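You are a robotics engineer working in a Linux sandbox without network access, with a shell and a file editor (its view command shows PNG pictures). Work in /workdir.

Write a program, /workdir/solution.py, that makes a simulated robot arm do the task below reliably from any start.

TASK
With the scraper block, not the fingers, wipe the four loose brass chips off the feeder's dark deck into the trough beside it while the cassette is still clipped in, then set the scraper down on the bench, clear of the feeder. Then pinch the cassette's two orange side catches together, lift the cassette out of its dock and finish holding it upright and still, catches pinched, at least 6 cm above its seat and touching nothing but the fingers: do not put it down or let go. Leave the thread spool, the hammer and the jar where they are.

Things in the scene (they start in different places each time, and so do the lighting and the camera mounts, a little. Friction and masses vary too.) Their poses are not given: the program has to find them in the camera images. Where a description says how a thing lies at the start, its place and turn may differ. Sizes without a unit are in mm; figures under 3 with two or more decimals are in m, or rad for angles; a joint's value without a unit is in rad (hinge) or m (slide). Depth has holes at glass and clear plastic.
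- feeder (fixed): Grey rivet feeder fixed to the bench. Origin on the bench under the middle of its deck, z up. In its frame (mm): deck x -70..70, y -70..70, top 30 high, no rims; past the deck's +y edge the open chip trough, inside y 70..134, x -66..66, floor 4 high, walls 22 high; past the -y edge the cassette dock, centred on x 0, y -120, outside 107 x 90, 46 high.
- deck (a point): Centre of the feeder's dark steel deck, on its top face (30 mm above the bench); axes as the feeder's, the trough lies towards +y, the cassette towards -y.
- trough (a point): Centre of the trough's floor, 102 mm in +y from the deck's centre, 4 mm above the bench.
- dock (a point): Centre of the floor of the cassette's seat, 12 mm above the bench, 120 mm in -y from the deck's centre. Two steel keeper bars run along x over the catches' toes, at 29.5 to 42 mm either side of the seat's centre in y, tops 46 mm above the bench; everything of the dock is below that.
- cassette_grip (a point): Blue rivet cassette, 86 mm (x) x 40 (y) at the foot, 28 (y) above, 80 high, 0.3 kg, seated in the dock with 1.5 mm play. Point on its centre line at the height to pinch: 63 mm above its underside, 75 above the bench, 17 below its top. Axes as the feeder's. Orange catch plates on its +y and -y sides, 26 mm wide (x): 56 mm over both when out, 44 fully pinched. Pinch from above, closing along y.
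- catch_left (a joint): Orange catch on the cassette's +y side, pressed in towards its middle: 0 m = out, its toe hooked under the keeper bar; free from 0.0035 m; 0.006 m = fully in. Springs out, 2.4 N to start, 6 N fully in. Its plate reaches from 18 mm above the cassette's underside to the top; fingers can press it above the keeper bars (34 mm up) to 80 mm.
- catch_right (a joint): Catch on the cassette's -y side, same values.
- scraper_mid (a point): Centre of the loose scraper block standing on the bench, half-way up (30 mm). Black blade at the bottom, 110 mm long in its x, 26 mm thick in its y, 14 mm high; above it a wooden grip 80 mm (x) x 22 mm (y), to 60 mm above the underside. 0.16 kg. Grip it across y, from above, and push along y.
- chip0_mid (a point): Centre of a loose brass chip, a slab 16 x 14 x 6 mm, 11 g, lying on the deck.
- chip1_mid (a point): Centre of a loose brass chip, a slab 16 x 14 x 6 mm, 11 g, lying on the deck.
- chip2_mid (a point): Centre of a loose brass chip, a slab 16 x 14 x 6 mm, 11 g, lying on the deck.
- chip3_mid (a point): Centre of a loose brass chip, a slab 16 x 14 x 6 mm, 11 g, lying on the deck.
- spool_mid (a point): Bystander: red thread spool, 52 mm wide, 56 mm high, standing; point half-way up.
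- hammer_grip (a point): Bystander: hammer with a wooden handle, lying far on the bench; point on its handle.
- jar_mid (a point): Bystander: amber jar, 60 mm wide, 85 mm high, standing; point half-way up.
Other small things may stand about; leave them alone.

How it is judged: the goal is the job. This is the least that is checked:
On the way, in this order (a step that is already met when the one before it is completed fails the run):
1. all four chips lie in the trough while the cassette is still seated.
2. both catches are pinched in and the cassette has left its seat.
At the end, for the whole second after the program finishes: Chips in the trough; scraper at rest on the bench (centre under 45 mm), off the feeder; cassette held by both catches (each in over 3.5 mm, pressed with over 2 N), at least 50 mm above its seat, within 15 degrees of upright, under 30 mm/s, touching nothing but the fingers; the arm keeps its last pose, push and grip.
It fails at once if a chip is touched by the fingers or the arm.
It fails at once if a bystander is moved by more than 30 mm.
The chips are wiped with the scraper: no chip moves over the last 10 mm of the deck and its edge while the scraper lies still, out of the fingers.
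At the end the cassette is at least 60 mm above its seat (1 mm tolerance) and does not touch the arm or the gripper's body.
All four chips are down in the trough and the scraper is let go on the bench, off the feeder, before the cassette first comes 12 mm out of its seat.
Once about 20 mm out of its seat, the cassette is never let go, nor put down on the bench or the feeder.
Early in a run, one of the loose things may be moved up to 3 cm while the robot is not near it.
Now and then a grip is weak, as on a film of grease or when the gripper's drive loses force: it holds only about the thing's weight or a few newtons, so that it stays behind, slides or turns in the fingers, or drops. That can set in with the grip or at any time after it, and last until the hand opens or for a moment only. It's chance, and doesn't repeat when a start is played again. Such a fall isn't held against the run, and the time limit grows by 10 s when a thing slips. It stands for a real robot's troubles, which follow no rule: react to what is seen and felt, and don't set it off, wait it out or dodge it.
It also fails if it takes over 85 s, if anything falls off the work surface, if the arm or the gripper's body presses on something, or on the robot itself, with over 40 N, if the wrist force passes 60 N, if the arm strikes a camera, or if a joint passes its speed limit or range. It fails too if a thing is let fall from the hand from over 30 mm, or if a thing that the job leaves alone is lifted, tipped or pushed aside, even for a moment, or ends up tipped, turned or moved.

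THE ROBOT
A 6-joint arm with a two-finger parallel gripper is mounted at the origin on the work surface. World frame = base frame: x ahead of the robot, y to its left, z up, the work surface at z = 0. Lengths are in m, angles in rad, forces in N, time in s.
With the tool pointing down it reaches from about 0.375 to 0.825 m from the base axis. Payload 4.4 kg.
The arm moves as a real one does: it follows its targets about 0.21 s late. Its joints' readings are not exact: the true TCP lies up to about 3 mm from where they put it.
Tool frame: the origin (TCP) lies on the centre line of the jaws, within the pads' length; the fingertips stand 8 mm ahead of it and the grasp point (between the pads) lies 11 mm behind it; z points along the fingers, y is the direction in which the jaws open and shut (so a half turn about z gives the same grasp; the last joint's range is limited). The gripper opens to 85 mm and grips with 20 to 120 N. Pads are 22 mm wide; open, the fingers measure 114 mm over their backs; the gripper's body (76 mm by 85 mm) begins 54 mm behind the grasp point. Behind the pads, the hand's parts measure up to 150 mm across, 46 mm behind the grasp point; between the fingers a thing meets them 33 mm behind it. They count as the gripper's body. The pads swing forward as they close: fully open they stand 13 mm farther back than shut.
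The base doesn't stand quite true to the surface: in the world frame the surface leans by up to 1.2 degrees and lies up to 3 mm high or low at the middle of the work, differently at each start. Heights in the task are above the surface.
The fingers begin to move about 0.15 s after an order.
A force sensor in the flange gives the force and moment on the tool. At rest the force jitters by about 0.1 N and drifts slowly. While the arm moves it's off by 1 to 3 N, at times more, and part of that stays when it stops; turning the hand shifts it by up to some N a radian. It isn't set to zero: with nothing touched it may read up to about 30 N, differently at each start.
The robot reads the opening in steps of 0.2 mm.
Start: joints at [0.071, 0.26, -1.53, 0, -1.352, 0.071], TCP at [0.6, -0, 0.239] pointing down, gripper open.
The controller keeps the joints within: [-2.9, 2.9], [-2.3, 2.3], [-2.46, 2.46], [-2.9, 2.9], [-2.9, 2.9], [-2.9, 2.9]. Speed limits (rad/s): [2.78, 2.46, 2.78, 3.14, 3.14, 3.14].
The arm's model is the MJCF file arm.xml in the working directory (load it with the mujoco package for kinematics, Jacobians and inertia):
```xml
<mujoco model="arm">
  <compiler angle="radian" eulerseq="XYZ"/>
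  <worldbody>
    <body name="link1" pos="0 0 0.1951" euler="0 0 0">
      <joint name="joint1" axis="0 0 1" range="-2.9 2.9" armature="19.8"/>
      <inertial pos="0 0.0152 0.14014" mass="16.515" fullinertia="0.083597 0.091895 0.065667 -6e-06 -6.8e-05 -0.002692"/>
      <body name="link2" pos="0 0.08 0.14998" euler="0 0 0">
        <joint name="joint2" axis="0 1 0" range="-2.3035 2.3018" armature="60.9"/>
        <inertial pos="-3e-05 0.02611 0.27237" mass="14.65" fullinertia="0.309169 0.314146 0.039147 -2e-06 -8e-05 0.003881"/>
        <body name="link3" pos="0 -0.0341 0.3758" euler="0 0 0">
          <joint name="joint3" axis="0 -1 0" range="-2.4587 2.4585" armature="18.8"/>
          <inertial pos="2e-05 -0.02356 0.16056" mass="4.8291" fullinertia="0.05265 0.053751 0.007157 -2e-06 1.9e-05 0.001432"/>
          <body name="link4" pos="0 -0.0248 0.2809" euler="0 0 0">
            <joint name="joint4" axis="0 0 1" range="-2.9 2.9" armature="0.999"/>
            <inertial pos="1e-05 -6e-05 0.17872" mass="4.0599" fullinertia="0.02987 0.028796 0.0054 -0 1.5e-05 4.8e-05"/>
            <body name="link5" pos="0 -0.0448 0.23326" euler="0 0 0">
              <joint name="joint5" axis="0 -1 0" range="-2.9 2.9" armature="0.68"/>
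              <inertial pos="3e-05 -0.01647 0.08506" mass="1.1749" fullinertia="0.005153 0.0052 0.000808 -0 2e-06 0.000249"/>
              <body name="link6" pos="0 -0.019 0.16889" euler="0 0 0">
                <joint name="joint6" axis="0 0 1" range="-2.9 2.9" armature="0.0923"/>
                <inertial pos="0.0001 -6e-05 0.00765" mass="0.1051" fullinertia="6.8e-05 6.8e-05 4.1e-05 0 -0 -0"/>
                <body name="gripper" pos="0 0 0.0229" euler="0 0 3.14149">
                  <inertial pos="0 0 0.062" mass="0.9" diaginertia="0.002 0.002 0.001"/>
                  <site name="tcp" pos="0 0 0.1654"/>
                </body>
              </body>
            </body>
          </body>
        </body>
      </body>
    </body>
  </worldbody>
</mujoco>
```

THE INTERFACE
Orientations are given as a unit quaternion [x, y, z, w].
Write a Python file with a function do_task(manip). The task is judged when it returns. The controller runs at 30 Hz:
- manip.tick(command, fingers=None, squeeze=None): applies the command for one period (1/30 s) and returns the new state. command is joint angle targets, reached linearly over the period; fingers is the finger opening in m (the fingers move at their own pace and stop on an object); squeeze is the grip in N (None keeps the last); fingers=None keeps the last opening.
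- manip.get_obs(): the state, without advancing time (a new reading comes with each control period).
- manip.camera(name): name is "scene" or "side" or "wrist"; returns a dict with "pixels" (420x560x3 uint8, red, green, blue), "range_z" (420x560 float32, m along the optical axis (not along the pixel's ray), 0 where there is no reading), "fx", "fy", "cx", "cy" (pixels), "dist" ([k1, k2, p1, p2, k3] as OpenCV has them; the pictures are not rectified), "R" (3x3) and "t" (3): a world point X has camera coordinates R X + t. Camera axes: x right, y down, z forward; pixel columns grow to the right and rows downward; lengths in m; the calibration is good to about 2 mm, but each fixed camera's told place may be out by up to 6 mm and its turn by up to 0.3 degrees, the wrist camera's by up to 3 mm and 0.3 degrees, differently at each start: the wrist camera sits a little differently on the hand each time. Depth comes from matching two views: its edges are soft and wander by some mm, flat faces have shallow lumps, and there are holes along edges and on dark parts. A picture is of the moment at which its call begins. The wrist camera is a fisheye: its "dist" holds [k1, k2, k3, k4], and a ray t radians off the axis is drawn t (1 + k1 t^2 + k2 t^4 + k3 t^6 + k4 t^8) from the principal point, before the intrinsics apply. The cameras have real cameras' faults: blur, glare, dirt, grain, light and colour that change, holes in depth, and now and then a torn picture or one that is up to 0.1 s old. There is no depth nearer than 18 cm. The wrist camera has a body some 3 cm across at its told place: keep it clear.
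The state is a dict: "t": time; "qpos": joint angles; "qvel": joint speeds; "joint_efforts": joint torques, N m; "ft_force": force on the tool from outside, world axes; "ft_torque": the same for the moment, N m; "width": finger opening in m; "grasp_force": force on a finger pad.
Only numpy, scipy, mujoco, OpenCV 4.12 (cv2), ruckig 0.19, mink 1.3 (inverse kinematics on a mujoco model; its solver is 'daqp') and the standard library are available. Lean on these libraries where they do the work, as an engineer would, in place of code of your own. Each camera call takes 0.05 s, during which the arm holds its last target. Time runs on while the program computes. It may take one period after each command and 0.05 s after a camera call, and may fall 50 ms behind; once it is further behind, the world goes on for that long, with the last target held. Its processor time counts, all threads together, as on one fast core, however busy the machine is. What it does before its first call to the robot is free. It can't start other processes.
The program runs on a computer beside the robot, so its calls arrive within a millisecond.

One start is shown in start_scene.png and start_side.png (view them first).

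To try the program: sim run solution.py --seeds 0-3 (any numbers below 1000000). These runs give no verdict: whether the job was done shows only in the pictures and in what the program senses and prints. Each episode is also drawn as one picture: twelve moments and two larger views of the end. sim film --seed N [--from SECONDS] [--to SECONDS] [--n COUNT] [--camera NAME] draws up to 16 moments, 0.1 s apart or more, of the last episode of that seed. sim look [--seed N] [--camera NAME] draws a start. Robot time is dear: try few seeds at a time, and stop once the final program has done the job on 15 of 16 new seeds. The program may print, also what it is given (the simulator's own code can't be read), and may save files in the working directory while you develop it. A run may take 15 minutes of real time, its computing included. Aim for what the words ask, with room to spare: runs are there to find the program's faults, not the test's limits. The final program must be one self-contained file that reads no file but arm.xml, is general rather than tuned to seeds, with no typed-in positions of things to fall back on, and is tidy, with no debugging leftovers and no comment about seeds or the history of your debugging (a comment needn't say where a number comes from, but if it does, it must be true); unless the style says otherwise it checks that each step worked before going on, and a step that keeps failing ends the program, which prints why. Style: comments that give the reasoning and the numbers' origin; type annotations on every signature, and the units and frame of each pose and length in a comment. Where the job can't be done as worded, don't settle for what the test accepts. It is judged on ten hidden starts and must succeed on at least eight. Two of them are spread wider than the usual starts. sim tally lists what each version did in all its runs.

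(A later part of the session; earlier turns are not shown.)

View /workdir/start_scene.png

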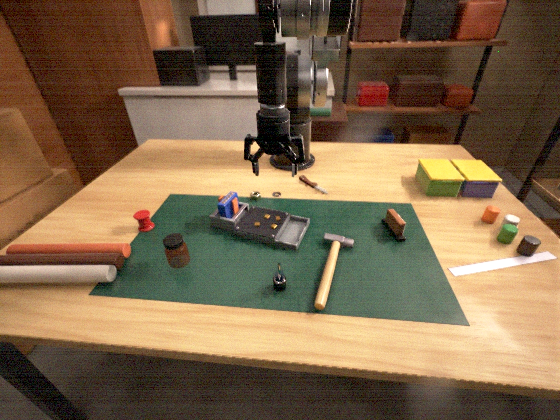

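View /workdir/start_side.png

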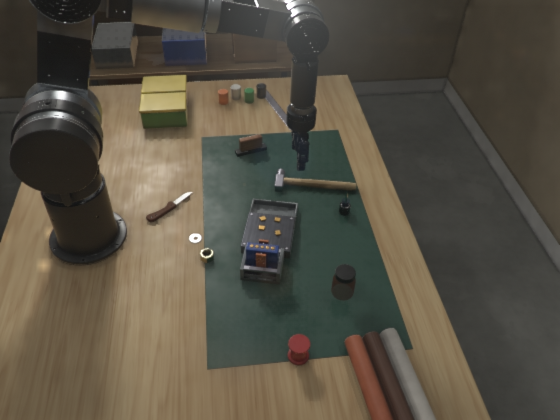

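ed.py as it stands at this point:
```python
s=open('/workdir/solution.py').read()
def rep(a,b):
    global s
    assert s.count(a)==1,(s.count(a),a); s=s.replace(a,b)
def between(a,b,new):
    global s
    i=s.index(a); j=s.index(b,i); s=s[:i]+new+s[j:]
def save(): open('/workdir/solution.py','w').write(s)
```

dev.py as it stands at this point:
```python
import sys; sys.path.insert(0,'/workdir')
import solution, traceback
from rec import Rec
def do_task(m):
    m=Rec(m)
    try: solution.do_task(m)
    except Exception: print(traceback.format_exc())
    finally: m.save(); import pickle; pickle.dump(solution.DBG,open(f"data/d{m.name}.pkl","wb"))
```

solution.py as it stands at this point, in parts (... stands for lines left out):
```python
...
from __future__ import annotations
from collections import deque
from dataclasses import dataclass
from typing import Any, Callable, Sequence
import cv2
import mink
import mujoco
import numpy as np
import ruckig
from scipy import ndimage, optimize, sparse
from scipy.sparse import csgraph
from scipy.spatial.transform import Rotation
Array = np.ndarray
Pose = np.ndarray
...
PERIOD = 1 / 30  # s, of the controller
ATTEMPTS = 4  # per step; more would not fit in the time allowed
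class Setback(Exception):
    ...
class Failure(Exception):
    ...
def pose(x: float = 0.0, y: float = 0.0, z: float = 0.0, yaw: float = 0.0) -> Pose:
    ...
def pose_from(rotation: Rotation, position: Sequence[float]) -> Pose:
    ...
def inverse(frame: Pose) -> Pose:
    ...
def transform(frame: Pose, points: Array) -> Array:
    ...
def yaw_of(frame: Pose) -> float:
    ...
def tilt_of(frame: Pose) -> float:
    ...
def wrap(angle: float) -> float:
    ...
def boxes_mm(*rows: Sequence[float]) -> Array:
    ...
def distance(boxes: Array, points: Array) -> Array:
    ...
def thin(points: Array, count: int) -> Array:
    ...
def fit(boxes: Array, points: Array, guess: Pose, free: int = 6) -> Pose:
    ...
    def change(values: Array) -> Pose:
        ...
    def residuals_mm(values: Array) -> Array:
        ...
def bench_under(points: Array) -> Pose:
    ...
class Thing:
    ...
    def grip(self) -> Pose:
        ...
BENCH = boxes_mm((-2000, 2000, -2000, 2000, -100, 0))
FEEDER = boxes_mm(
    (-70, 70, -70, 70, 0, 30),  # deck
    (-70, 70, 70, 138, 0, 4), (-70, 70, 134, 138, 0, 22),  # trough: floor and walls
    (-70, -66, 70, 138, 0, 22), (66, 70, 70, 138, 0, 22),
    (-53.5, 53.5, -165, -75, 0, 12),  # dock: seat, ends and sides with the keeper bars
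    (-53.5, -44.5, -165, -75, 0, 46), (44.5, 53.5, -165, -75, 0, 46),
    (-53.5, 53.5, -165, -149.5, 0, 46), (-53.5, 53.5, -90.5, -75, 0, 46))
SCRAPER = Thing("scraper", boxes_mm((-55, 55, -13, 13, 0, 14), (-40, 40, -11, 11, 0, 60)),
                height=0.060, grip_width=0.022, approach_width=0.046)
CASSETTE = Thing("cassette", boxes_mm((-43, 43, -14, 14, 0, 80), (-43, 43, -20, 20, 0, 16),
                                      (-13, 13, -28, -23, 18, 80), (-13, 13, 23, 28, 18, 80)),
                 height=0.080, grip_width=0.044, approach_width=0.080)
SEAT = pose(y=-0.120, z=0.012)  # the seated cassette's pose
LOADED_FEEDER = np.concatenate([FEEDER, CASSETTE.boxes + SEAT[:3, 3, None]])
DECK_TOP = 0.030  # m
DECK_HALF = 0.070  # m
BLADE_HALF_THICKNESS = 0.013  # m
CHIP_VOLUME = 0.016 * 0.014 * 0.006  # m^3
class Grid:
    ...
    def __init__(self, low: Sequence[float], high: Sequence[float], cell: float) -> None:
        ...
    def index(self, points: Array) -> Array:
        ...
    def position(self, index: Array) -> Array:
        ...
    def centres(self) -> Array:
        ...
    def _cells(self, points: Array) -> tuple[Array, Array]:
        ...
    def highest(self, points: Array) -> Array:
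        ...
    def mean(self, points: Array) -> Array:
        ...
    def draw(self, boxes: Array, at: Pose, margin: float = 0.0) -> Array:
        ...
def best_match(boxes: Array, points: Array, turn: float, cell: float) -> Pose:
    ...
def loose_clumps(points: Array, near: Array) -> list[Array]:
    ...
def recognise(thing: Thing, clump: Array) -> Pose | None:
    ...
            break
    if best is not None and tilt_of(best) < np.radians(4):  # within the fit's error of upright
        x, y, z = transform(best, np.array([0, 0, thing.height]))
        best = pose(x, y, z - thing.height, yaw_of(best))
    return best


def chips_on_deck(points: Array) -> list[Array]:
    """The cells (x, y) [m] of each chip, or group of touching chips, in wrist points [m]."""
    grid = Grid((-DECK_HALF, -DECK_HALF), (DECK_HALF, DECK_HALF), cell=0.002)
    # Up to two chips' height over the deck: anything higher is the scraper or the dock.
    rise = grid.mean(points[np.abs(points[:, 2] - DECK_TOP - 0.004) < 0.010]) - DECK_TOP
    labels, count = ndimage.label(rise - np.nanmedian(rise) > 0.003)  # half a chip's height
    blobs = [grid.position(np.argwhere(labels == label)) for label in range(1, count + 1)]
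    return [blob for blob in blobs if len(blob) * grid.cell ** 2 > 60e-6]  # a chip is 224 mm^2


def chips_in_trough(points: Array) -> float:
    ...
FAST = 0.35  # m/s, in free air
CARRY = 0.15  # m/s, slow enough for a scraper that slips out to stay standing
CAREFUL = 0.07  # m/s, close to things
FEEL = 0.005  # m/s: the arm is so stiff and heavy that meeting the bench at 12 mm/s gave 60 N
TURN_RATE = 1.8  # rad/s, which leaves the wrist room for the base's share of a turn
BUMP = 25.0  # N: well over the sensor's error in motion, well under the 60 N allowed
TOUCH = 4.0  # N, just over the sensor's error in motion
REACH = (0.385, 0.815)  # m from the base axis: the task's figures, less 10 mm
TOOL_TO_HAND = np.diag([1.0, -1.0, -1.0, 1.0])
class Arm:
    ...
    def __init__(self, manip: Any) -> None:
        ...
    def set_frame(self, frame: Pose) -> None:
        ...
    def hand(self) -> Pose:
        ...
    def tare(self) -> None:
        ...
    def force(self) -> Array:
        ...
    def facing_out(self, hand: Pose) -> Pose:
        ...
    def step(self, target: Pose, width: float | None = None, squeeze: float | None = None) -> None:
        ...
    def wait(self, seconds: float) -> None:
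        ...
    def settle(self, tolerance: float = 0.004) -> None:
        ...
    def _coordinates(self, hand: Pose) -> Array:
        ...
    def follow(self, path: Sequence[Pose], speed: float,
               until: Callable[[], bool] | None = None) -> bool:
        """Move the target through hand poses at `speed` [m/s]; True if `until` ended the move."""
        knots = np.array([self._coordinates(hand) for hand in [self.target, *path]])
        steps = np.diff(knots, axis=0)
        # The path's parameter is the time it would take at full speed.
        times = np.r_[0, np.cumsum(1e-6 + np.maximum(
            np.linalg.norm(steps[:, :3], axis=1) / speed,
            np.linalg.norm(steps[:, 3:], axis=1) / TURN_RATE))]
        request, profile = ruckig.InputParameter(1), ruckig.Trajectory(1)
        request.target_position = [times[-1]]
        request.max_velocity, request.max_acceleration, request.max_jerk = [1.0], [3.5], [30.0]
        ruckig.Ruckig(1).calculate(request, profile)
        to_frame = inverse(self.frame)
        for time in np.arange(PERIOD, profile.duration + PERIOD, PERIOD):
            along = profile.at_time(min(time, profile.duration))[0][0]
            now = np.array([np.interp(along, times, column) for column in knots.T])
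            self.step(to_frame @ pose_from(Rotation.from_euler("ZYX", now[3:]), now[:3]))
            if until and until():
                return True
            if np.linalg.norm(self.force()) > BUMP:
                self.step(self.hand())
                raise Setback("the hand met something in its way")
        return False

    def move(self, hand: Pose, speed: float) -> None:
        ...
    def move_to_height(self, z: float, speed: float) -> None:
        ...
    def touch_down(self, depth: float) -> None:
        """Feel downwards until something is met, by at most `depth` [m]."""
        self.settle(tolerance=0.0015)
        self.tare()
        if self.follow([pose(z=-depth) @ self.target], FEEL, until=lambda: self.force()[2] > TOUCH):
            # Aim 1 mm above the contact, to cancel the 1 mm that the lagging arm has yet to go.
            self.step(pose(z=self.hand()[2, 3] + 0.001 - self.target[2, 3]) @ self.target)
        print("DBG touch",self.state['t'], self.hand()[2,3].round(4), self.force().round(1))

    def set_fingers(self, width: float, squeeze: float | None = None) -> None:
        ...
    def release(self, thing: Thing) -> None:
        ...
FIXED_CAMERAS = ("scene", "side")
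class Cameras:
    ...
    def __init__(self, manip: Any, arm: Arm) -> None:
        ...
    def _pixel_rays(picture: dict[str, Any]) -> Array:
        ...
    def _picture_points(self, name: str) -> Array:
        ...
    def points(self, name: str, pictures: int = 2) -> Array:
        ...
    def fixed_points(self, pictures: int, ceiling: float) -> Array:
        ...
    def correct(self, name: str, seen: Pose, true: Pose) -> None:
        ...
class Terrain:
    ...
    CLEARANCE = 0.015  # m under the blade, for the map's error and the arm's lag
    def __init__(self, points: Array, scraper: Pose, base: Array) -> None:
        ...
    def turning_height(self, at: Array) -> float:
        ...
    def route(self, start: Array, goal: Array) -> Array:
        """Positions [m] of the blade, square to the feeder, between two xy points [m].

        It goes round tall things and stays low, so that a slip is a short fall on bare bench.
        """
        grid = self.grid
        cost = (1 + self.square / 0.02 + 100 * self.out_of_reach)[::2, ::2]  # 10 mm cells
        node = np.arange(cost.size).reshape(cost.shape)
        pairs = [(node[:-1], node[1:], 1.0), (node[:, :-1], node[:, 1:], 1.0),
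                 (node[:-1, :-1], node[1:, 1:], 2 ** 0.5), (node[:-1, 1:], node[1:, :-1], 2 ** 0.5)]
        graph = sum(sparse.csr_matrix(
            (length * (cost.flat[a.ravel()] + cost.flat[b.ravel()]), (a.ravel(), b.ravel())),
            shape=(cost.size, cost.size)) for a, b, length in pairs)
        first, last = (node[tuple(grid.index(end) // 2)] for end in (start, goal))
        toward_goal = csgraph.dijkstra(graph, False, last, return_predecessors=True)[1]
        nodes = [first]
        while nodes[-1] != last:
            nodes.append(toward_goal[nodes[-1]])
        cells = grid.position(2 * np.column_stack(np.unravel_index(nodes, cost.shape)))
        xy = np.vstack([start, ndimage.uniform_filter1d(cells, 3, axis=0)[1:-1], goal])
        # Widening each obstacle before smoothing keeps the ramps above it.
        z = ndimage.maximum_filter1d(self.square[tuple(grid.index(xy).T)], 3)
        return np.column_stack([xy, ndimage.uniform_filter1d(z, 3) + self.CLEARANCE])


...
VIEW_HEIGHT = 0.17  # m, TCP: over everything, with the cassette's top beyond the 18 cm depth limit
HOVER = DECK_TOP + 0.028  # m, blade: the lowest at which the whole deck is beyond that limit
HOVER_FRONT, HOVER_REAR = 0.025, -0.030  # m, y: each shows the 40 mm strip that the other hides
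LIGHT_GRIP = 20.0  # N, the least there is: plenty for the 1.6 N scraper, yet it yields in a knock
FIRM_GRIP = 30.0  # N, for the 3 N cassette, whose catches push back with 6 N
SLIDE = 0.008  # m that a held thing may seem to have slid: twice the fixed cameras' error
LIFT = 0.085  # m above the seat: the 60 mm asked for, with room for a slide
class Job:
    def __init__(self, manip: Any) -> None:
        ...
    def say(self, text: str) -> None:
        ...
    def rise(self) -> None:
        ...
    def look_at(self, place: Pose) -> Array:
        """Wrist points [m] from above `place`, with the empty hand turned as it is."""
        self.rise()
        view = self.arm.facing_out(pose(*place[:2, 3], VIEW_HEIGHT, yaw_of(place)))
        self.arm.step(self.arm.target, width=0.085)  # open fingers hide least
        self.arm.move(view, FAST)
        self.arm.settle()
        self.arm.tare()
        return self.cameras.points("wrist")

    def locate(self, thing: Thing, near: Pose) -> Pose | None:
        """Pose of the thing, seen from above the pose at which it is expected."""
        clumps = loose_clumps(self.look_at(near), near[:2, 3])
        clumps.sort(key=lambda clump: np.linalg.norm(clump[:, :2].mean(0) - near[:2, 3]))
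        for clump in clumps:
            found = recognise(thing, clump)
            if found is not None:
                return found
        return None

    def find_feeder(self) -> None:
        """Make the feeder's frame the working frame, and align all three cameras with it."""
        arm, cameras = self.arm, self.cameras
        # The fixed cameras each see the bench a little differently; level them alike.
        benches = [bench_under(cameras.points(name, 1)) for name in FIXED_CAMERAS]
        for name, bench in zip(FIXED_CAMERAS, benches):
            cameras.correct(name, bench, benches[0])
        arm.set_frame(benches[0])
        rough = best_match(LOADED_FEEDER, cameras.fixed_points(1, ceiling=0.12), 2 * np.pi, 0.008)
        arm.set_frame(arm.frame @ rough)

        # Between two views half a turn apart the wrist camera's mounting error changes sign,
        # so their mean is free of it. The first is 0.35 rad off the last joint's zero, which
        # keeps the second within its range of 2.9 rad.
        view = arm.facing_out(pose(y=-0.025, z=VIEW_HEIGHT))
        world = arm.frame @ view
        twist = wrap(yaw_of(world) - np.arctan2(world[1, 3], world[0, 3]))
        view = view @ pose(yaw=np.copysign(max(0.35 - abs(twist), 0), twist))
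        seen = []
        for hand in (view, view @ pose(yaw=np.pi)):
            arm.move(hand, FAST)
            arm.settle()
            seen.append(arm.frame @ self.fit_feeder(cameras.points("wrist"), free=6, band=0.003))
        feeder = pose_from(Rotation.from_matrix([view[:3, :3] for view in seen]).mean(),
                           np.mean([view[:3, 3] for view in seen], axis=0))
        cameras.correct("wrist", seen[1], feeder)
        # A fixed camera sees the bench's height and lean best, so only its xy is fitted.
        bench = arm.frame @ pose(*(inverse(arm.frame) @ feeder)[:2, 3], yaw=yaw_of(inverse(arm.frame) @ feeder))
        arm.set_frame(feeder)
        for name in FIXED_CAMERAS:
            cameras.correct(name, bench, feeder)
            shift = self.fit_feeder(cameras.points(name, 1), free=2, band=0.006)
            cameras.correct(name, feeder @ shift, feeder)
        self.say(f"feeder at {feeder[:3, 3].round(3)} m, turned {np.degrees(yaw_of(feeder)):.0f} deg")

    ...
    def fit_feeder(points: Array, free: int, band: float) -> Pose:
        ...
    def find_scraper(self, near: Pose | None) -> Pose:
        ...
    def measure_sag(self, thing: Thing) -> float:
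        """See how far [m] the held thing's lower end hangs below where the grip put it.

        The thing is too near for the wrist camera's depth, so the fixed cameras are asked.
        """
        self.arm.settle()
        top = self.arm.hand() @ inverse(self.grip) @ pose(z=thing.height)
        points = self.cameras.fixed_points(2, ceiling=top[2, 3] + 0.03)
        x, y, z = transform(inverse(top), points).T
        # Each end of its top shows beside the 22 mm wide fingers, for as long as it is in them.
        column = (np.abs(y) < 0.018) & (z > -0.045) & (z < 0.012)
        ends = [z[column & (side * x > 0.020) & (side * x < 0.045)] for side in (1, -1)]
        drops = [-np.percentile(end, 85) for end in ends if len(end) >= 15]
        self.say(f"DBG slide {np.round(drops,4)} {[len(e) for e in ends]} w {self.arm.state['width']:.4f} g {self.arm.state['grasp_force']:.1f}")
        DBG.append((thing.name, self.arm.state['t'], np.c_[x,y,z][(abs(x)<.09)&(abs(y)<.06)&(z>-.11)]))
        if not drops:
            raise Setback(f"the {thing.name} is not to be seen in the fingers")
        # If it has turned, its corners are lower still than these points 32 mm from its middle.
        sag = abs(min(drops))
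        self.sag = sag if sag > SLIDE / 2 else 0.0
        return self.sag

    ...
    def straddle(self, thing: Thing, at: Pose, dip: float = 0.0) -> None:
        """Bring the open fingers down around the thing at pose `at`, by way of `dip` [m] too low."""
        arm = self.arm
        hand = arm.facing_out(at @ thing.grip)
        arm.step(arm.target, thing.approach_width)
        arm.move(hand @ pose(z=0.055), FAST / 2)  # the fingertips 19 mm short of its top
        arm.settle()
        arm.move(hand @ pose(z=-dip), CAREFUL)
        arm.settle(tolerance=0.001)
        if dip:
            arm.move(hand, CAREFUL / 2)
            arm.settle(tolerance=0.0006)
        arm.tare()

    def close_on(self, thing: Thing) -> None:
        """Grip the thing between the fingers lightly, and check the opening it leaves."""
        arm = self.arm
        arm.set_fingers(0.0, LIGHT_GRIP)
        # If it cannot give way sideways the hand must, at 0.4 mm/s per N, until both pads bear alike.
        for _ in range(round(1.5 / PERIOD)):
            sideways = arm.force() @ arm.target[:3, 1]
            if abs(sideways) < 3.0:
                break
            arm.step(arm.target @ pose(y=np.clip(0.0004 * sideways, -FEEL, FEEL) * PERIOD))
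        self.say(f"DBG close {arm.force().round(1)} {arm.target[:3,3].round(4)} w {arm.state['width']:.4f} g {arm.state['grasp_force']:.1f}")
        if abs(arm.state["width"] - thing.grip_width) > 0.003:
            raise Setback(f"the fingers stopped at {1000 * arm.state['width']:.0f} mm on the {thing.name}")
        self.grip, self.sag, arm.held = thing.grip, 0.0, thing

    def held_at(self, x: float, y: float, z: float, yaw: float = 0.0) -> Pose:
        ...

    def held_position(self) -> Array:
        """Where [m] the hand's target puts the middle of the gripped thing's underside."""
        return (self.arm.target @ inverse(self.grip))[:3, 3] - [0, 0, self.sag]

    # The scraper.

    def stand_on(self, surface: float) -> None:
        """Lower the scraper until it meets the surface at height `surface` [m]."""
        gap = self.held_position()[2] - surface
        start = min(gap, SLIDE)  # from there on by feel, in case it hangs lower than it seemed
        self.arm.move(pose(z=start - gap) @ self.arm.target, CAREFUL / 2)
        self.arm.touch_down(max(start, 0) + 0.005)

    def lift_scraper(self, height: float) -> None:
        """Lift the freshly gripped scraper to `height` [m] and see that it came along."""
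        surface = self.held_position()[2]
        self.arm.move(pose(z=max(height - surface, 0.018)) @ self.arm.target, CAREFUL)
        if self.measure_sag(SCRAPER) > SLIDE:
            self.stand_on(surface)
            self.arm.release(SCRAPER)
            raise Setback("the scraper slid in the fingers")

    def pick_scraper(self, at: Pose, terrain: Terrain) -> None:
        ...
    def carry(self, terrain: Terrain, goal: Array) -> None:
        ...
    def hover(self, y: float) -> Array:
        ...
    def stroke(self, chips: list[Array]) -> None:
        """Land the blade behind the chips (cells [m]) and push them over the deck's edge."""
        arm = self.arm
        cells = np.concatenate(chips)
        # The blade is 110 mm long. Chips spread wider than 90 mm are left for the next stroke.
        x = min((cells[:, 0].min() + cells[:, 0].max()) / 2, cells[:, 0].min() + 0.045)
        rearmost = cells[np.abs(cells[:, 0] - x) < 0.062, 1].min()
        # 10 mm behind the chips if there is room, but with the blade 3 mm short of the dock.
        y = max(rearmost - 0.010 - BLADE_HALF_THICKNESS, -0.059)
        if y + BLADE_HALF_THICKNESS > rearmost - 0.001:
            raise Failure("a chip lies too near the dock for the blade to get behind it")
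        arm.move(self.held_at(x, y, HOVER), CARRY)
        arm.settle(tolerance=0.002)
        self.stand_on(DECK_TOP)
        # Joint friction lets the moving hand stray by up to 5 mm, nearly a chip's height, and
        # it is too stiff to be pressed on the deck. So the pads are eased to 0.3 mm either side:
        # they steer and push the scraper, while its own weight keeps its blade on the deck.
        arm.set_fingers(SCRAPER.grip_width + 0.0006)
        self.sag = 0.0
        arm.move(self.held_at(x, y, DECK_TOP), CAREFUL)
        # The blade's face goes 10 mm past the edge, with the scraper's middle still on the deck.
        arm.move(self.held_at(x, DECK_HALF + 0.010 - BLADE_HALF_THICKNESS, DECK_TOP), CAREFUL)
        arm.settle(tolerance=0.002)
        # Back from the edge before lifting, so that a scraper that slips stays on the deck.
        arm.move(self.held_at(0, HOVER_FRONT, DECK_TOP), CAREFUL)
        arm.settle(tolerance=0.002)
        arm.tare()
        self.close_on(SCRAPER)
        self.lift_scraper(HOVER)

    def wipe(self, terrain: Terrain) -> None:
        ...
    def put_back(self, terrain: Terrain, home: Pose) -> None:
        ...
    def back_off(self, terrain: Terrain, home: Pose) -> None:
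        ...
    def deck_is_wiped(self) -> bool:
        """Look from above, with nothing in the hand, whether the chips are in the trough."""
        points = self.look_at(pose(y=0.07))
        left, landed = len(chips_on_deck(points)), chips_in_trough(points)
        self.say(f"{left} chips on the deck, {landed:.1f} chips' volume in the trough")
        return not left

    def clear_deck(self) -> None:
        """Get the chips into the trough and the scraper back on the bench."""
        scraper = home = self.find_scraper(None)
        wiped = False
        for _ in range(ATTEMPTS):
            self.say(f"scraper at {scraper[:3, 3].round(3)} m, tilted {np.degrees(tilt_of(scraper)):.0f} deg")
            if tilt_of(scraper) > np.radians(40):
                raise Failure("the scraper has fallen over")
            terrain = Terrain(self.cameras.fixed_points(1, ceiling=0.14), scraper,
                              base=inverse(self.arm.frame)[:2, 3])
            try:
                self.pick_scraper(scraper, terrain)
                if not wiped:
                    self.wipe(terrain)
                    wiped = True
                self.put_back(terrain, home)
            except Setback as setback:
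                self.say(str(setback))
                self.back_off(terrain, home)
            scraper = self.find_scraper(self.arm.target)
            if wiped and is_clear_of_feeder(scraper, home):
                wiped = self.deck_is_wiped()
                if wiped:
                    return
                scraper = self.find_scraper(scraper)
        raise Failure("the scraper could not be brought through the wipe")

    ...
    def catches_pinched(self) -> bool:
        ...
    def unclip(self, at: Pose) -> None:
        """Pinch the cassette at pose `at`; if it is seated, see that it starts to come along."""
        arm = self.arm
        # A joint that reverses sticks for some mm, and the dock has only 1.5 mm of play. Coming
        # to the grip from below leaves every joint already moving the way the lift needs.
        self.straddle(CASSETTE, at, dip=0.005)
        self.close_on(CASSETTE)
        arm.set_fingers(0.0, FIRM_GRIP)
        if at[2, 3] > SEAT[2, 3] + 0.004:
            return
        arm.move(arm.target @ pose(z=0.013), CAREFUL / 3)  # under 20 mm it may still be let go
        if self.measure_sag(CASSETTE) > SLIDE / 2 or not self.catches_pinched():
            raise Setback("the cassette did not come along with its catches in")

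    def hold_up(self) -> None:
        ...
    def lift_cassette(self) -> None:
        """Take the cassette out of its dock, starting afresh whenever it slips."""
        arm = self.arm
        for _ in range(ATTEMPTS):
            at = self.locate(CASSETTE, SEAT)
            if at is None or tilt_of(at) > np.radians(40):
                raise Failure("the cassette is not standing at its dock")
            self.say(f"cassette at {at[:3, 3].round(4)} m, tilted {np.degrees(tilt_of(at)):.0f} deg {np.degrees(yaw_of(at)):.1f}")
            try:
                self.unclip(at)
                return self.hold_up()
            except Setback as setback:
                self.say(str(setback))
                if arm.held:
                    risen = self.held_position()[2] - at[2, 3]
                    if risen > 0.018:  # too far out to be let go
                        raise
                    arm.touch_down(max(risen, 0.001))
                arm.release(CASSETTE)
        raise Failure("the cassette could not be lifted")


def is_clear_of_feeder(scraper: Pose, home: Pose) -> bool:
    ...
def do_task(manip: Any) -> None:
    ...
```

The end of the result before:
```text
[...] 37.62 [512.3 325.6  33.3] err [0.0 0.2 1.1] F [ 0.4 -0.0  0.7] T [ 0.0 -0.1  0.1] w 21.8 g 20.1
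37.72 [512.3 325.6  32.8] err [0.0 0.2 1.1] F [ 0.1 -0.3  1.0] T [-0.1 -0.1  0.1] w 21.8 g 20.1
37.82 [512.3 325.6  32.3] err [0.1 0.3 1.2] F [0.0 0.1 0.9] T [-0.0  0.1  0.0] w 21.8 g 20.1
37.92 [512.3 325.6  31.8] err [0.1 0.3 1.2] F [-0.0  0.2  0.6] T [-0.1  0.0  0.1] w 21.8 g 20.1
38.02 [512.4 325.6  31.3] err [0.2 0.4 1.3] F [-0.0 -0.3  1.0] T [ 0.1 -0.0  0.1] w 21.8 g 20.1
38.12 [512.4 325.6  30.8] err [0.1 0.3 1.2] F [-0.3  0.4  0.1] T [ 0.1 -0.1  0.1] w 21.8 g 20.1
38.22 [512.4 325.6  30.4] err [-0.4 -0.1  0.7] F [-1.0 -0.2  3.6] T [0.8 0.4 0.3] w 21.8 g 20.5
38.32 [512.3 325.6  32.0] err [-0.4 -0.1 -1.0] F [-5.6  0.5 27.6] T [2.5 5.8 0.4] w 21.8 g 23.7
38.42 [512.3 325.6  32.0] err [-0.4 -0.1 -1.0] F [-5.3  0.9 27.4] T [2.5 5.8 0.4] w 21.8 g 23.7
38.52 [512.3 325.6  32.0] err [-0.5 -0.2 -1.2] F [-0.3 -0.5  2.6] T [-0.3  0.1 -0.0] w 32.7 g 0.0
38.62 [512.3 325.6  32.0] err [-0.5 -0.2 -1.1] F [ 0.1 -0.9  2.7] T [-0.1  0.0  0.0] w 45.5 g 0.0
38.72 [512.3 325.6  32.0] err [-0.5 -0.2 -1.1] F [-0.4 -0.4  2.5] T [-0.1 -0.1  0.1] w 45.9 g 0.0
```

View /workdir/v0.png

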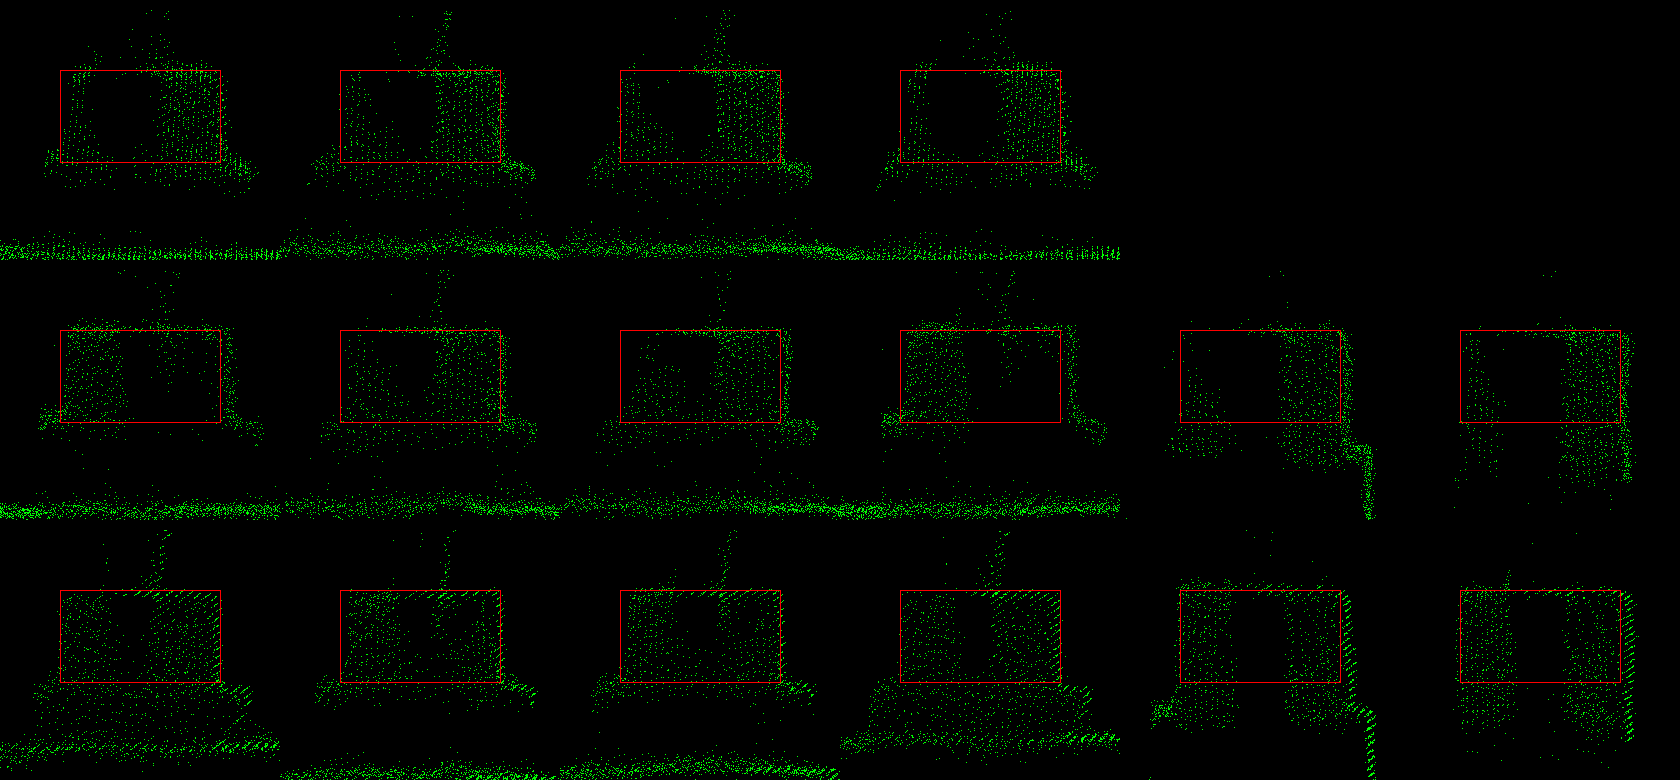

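```bash
cd /workdir; python - <<'E'
from ed import *
rep('''        DBG.append((thing.name, self.arm.state['t'], np.c_[x,y,z][(abs(x)<.09)&(abs(y)<.06)&(z>-.11)]))
''','')
rep("DBG=[]\n","")
rep("(side * x > 0.020)","(side * x > 0.022)")
rep("np.percentile(end, 85)","np.percentile(end, 93)")
rep('''        # If it has turned, its corners are lower still than these points 32 mm from its middle.
''','''        # The hand may hide an end's top, which makes it seem low, so the higher end is believed.
        # If that is too high, the thing has turned and its other end is as much too low.
''')
rep("        to_frame = inverse(self.frame)\n","""        to_frame = inverse(self.frame)
        # Closing pads press a thing onto its support; a move that starts so must be able to go on.
        limit = max(BUMP, np.linalg.norm(self.force()) + 10.0)
""")
rep("np.linalg.norm(self.force()) > BUMP","np.linalg.norm(self.force()) > limit")
rep('''        self.settle(tolerance=0.0015)
        self.tare()
        if self.follow''','''        self.tare()
        if self.follow''')
between("    def stand_on","    def lift_scraper",'''    def stand_on(self, surface: float) -> None:
        """Lower the scraper onto the surface at height `surface` [m], ready to be let go."""
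        gap = self.held_position()[2] - surface
        start = min(gap, 0.007)  # from there on by feel, in case it hangs lower than it seemed
        self.arm.move(pose(z=start - gap) @ self.arm.target, CAREFUL * 2 / 3)
        self.arm.wait(0.3)
        # The wrist camera gives a surface's height to well within 1 mm, and even a slow touch
        # makes 25 N. So it stops 1 mm short, unless a slide has left the blade's height unsure.
        self.arm.touch_down(max(start, 0) + (0.005 if self.sag else -0.001))

''')
rep('''        arm.settle(tolerance=0.002)
        self.stand_on(DECK_TOP)''','''        arm.settle(tolerance=0.003)
        self.stand_on(DECK_TOP)''')
between("    def locate","    def find_feeder",'''    def locate(self, thing: Thing, near: Pose) -> Pose | None:
        """Pose of the thing, seen from above the pose at which it is expected."""
        return find_thing(thing, self.look_at(near), near[:2, 3])

''')
rep('''def chips_on_deck''','''def find_thing(thing: Thing, points: Array, near: Array) -> Pose | None:
    """Pose of the thing in wrist points [m], trying the clumps nearest to xy `near` [m] first."""
    clumps = loose_clumps(points, near)
    for clump in sorted(clumps, key=lambda clump: np.linalg.norm(clump[:, :2].mean(0) - near)):
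        found = recognise(thing, clump)
        if found is not None:
            return found
    return None


def chips_on_deck''')
between('''        arm.move(hand @ pose(z=0.055)''',"        arm.tare()\n\n    def close_on",'''        # A last look before going in, from as near as the depth limit allows.
        arm.move(hand @ pose(z=0.078), FAST / 2)
        arm.settle()
        again = find_thing(thing, self.cameras.points("wrist"), at[:2, 3])
        self.say(f"DBG again {None if again is None else (again-at)[:3,3].round(4)}")
        if again is not None and np.linalg.norm((again - at) @ thing.grip[:, 3]) > 0.006:
            raise Setback(f"the {thing.name} has moved")
        arm.move(hand @ pose(z=-dip), CAREFUL)
        arm.settle(tolerance=0.0015)
        if dip:
            arm.move(hand, CAREFUL / 2)
            arm.settle(tolerance=0.0012)
''')
rep('''        arm.set_fingers(0.0, FIRM_GRIP)
        if at[2, 3] > SEAT''','''        if at[2, 3] > SEAT''')
rep('''        arm = self.arm
        for _ in range(ATTEMPTS):
            short =''','''        arm = self.arm
        arm.step(arm.target, 0.0, FIRM_GRIP)  # only now: it would have pressed it into the seat
        for _ in range(ATTEMPTS):
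            short =''')
rep('''            try:
                self.unclip(at)''','''            if np.linalg.norm((at - SEAT)[:3, 3]) < 0.004 and tilt_of(at) == 0:
                at = SEAT  # known better than one view shows it, and in the middle of the play
            try:
                self.unclip(at)''')
rep('''        cost = (1 + self.square / 0.02 + 100 * self.out_of_reach)[::2, ::2]  # 10 mm cells
''','''        # Going 20 mm higher costs as much as going twice as far. Widening things by another
        # 10 mm keeps the smoothed route from clipping their corners.
        widened = ndimage.maximum_filter(self.square, 5)
        cost = (1 + widened / 0.02 + 100 * self.out_of_reach)[::2, ::2]  # 10 mm cells
''')
rep('''            terrain = Terrain(self''','''            if is_clear_of_feeder(scraper, home) and tilt_of(scraper) == 0:
                home = scraper
            terrain = Terrain(self''')
rep('''        return not left
''','''        x,y,z=points.T; self.say(f"DBG trough top {np.percentile(z[(abs(x)<.06)&(y>.074)&(y<.128)],99.7):.4f}")
        return not left
''')
save()
E
sed -i 's/; import pickle; pickle.dump.*//' dev.py
time sim run dev.py --seeds 5-8 | grep -v route
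```

```text
seed 5: ran (61.46 s, 1.76 s of it while the program computed)
  peaks (forces smoothed over 0.04 s; joint_speed as a share of its limit): {'wrist_N': 24.94, 'joint_speed': 0.57}
  printed:
    log 77845
      5.4 s  feeder at [ 0.537 -0.013 -0.004] m, turned -7 deg
      9.0 s  scraper at [-0.012  0.389  0.001] m, tilted 0 deg
     10.4 s  DBG again [-0.0003  0.0013  0.0001]
     12.7 s  DBG close [-0.5  0.1  5.9] [-0.0115  0.3894  0.0333] w 0.0218 g 22.2
     13.7 s  DBG slide [0.0197 0.0184] [176, 80] w 0.0218 g 7.9
    DBG touch 15.6333 0.0469 [-0.5  0.1  1.1]
     16.1 s  the scraper slid in the fingers
     18.1 s  scraper at [-0.012  0.392  0.001] m, tilted 0 deg
     19.5 s  DBG again [ 0.0009 -0.0035  0.0001]
     21.8 s  DBG close [-0.2  0.3  4.7] [-0.0117  0.3922  0.0333] w 0.0218 g 21.7
     22.9 s  DBG slide [ 0.0017 -0.0004] [271, 124] w 0.0218 g 20.9
     27.1 s  DBG slide [0.0004 0.0043] [298, 165] w 0.0218 g 20.8
     28.6 s  DBG chips [([-0.028, 0.011], 148), ([-0.024, 0.042], 252), ([0.021, 0.007], 224), ([0.024, 0.038], 232)]
    DBG touch 32.3333 0.0636 [-0.4 -0.5 -0.1]
     36.4 s  DBG close [-0.5  1.4  7.8] [0.    0.025 0.062] w 0.0218 g 21.5
     37.5 s  DBG slide [0.0013 0.0068] [300, 161] w 0.0218 g 20.3
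     42.2 s  DBG slide [ 0.0027 -0.0002] [282, 150] w 0.0218 g 20.3
    DBG touch 45.2333 0.0345 [ 0.1 -0.2  0.6]
     49.6 s  0 chips on the deck, 3.8 chips' volume in the trough
     49.6 s  DBG trough top 0.0114
     51.3 s  cassette at [-0.0008 -0.1177  0.0121] m, tilted 0 deg 179.1
     52.4 s  DBG again [-0.0006  0.0018 -0.    ]
     56.4 s  DBG close [-2.6  0.6 23. ] [-0.     -0.1191  0.064 ] w 0.0430 g 17.7
     57.5 s  DBG slide [0.0009 0.0012] [397, 190] w 0.0422 g 21.1
     59.9 s  DBG slide [ 0.0012 -0.0001] [373, 232] w 0.0408 g 35.4
     60.2 s  holding the cassette 85 mm above its seat
seed 6: ran (54.76 s, 1.32 s of it while the program computed)
  peaks (forces smoothed over 0.04 s; joint_speed as a share of its limit): {'wrist_N': 25.29, 'joint_speed': 0.57}
  printed:
    log 34998
      5.4 s  feeder at [ 0.501 -0.11   0.004] m, turned -4 deg
      9.2 s  scraper at [-0.095  0.458  0.001] m, tilted 0 deg
     10.5 s  DBG again [-0.0002  0.0011  0.    ]
     12.8 s  DBG close [ 1.8 -0.2  4.1] [-0.095   0.4576  0.0334] w 0.0218 g 23.2
     13.9 s  DBG slide [0.0039 0.0037] [134, 174] w 0.0218 g 22.4
     19.1 s  DBG slide [0.002 0.001] [330, 161] w 0.0218 g 22.4
     20.5 s  DBG chips [([-0.029, 0.037], 240), ([-0.018, -0.005], 232), ([0.015, 0.007], 216), ([0.025, 0.036], 216)]
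    DBG touch 24.35 0.0632 [ 1.2 -0.3  0.6]
     28.7 s  DBG close [-0.2 -0.6 -2.1] [0.    0.025 0.062] w 0.0218 g 19.9
     29.8 s  DBG slide [ 0.0016 -0.0016] [365, 149] w 0.0218 g 19.9
     35.2 s  DBG slide [0.0033 0.0068] [158, 175] w 0.0218 g 19.9
    DBG touch 38.15 0.0347 [-0.   0.  -0.2]
     42.8 s  0 chips on the deck, 4.0 chips' volume in the trough
     42.8 s  DBG trough top 0.0114
     44.3 s  cassette at [-0.0003 -0.1203  0.0118] m, tilted 0 deg 179.7
     45.3 s  DBG again [-0.0003  0.0013 -0.0001]
     49.7 s  DBG close [-0.7  2.4  6. ] [ 0.     -0.1177  0.064 ] w 0.0424 g 19.5
     50.8 s  DBG slide [-0.0005 -0.0013] [453, 181] w 0.0420 g 21.1
     53.2 s  DBG slide [ 0.0011 -0.0013] [422, 163] w 0.0406 g 35.1
     53.5 s  holding the cassette 85 mm above its seat
seed 7: ran (51.0 s, 1.43 s of it while the program computed)
  peaks (forces smoothed over 0.04 s; joint_speed as a share of its limit): {'wrist_N': 25.26, 'joint_speed': 0.73}
  printed:
    log 47766
      5.4 s  feeder at [0.613 0.025 0.002] m, turned -9 deg
      8.6 s  scraper at [-0.22   0.29   0.001] m, tilted 0 deg
     10.1 s  DBG again [ 0.0009 -0.0017  0.0001]
     12.4 s  DBG close [-0.7  0.2  8.4] [-0.2197  0.29    0.0327] w 0.0218 g 21.3
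     13.5 s  DBG slide [0.0018 0.001 ] [231, 144] w 0.0218 g 19.9
     17.9 s  DBG slide [ 0.0006 -0.0022] [332, 179] w 0.0218 g 19.9
     19.4 s  DBG chips [([-0.017, -0.0], 200), ([-0.015, 0.045], 252), ([0.017, -0.0], 228), ([0.017, 0.036], 236)]
    DBG touch 22.7333 0.0634 [ 0.6  0.5 -0.3]
     27.0 s  DBG close [-0.5  2.1  6.8] [0.    0.025 0.062] w 0.0218 g 20.8
     28.0 s  DBG slide [ 0.0017 -0.001 ] [336, 173] w 0.0218 g 19.7
     32.9 s  DBG slide [0.0025 0.0036] [199, 141] w 0.0218 g 19.7
    DBG touch 35.8 0.0339 [-0.  -0.4 -0.4]
     39.6 s  0 chips on the deck, 4.0 chips' volume in the trough
     39.6 s  DBG trough top 0.0204
     41.0 s  cassette at [-0.0015 -0.1205  0.0117] m, tilted 0 deg -179.6
     42.1 s  DBG again [-0.0014 -0.0004 -0.0003]
     45.9 s  DBG close [-0.6  1.1 18.6] [ 0.     -0.1189  0.064 ] w 0.0428 g 17.8
     47.0 s  DBG slide [ 0.0007 -0.0022] [453, 135] w 0.0420 g 21.2
     49.4 s  DBG slide [0.0006 0.0002] [459, 176] w 0.0406 g 35.2
     49.7 s  holding the cassette 85 mm above its seat
seed 8: ran (53.21 s, 1.07 s of it while the program computed)
  peaks (forces smoothed over 0.04 s; joint_speed as a share of its limit): {'wrist_N': 27.02, 'joint_speed': 0.68}
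  printed:
    log 46047
      5.4 s  feeder at [0.491 0.013 0.   ] m, turned 9 deg
      8.7 s  scraper at [-0.043 -0.324 -0.002] m, tilted 0 deg
     10.2 s  DBG again [ 0.0006 -0.0003 -0.0001]
     12.5 s  DBG close [ 0.6 -0.5  5.8] [-0.0428 -0.324   0.0301] w 0.0218 g 22.1
     13.6 s  DBG slide [ 0.0001 -0.0006] [342, 203] w 0.0218 g 21.0
     18.4 s  DBG slide [0.0009 0.0002] [249, 137] w 0.0218 g 21.0
     20.1 s  DBG chips [([-0.028, 0.042], 236), ([0.015, -0.004], 244), ([0.027, 0.036], 232)]
    DBG touch 23.775 0.0628 [0.2 0.4 0. ]
     28.0 s  DBG close [-2.4  0.  11.7] [0.    0.025 0.062] w 0.0218 g 21.4
     29.1 s  DBG slide [0.0018 0.0005] [239, 159] w 0.0218 g 19.7
     34.2 s  DBG slide [ 0.0009 -0.0001] [345, 215] w 0.0218 g 19.7
    DBG touch 37.2417 0.0313 [-0.1 -0.7 -0.1]
     41.9 s  0 chips on the deck, 3.9 chips' volume in the trough
     41.9 s  DBG trough top 0.0200
     43.7 s  cassette at [-0.0013 -0.1193  0.0116] m, tilted 0 deg 179.2
     44.7 s  DBG again [-0.0008 -0.     -0.0005]
     48.1 s  DBG close [ 0.3  1.7 27.3] [ 0.    -0.12   0.064] w 0.0428 g 18.7
     49.2 s  DBG slide [ 0.0008 -0.0007] [281, 206] w 0.0420 g 21.1
     51.6 s  DBG slide [0.0016 0.0003] [250, 232] w 0.0406 g 35.1
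     51.9 s  holding the cassette 85 mm above its seat
seed 5 drawn, picture: /workdir/pics/film_15_5.png
seed 6 drawn, picture: /workdir/pics/film_15_6.png
seed 7 drawn, picture: /workdir/pics/film_15_7.png
seed 8 drawn, picture: /workdir/pics/film_15_8.png
4 run

real	2m25.202s
user	0m0.041s
sys	0m0.031s
```

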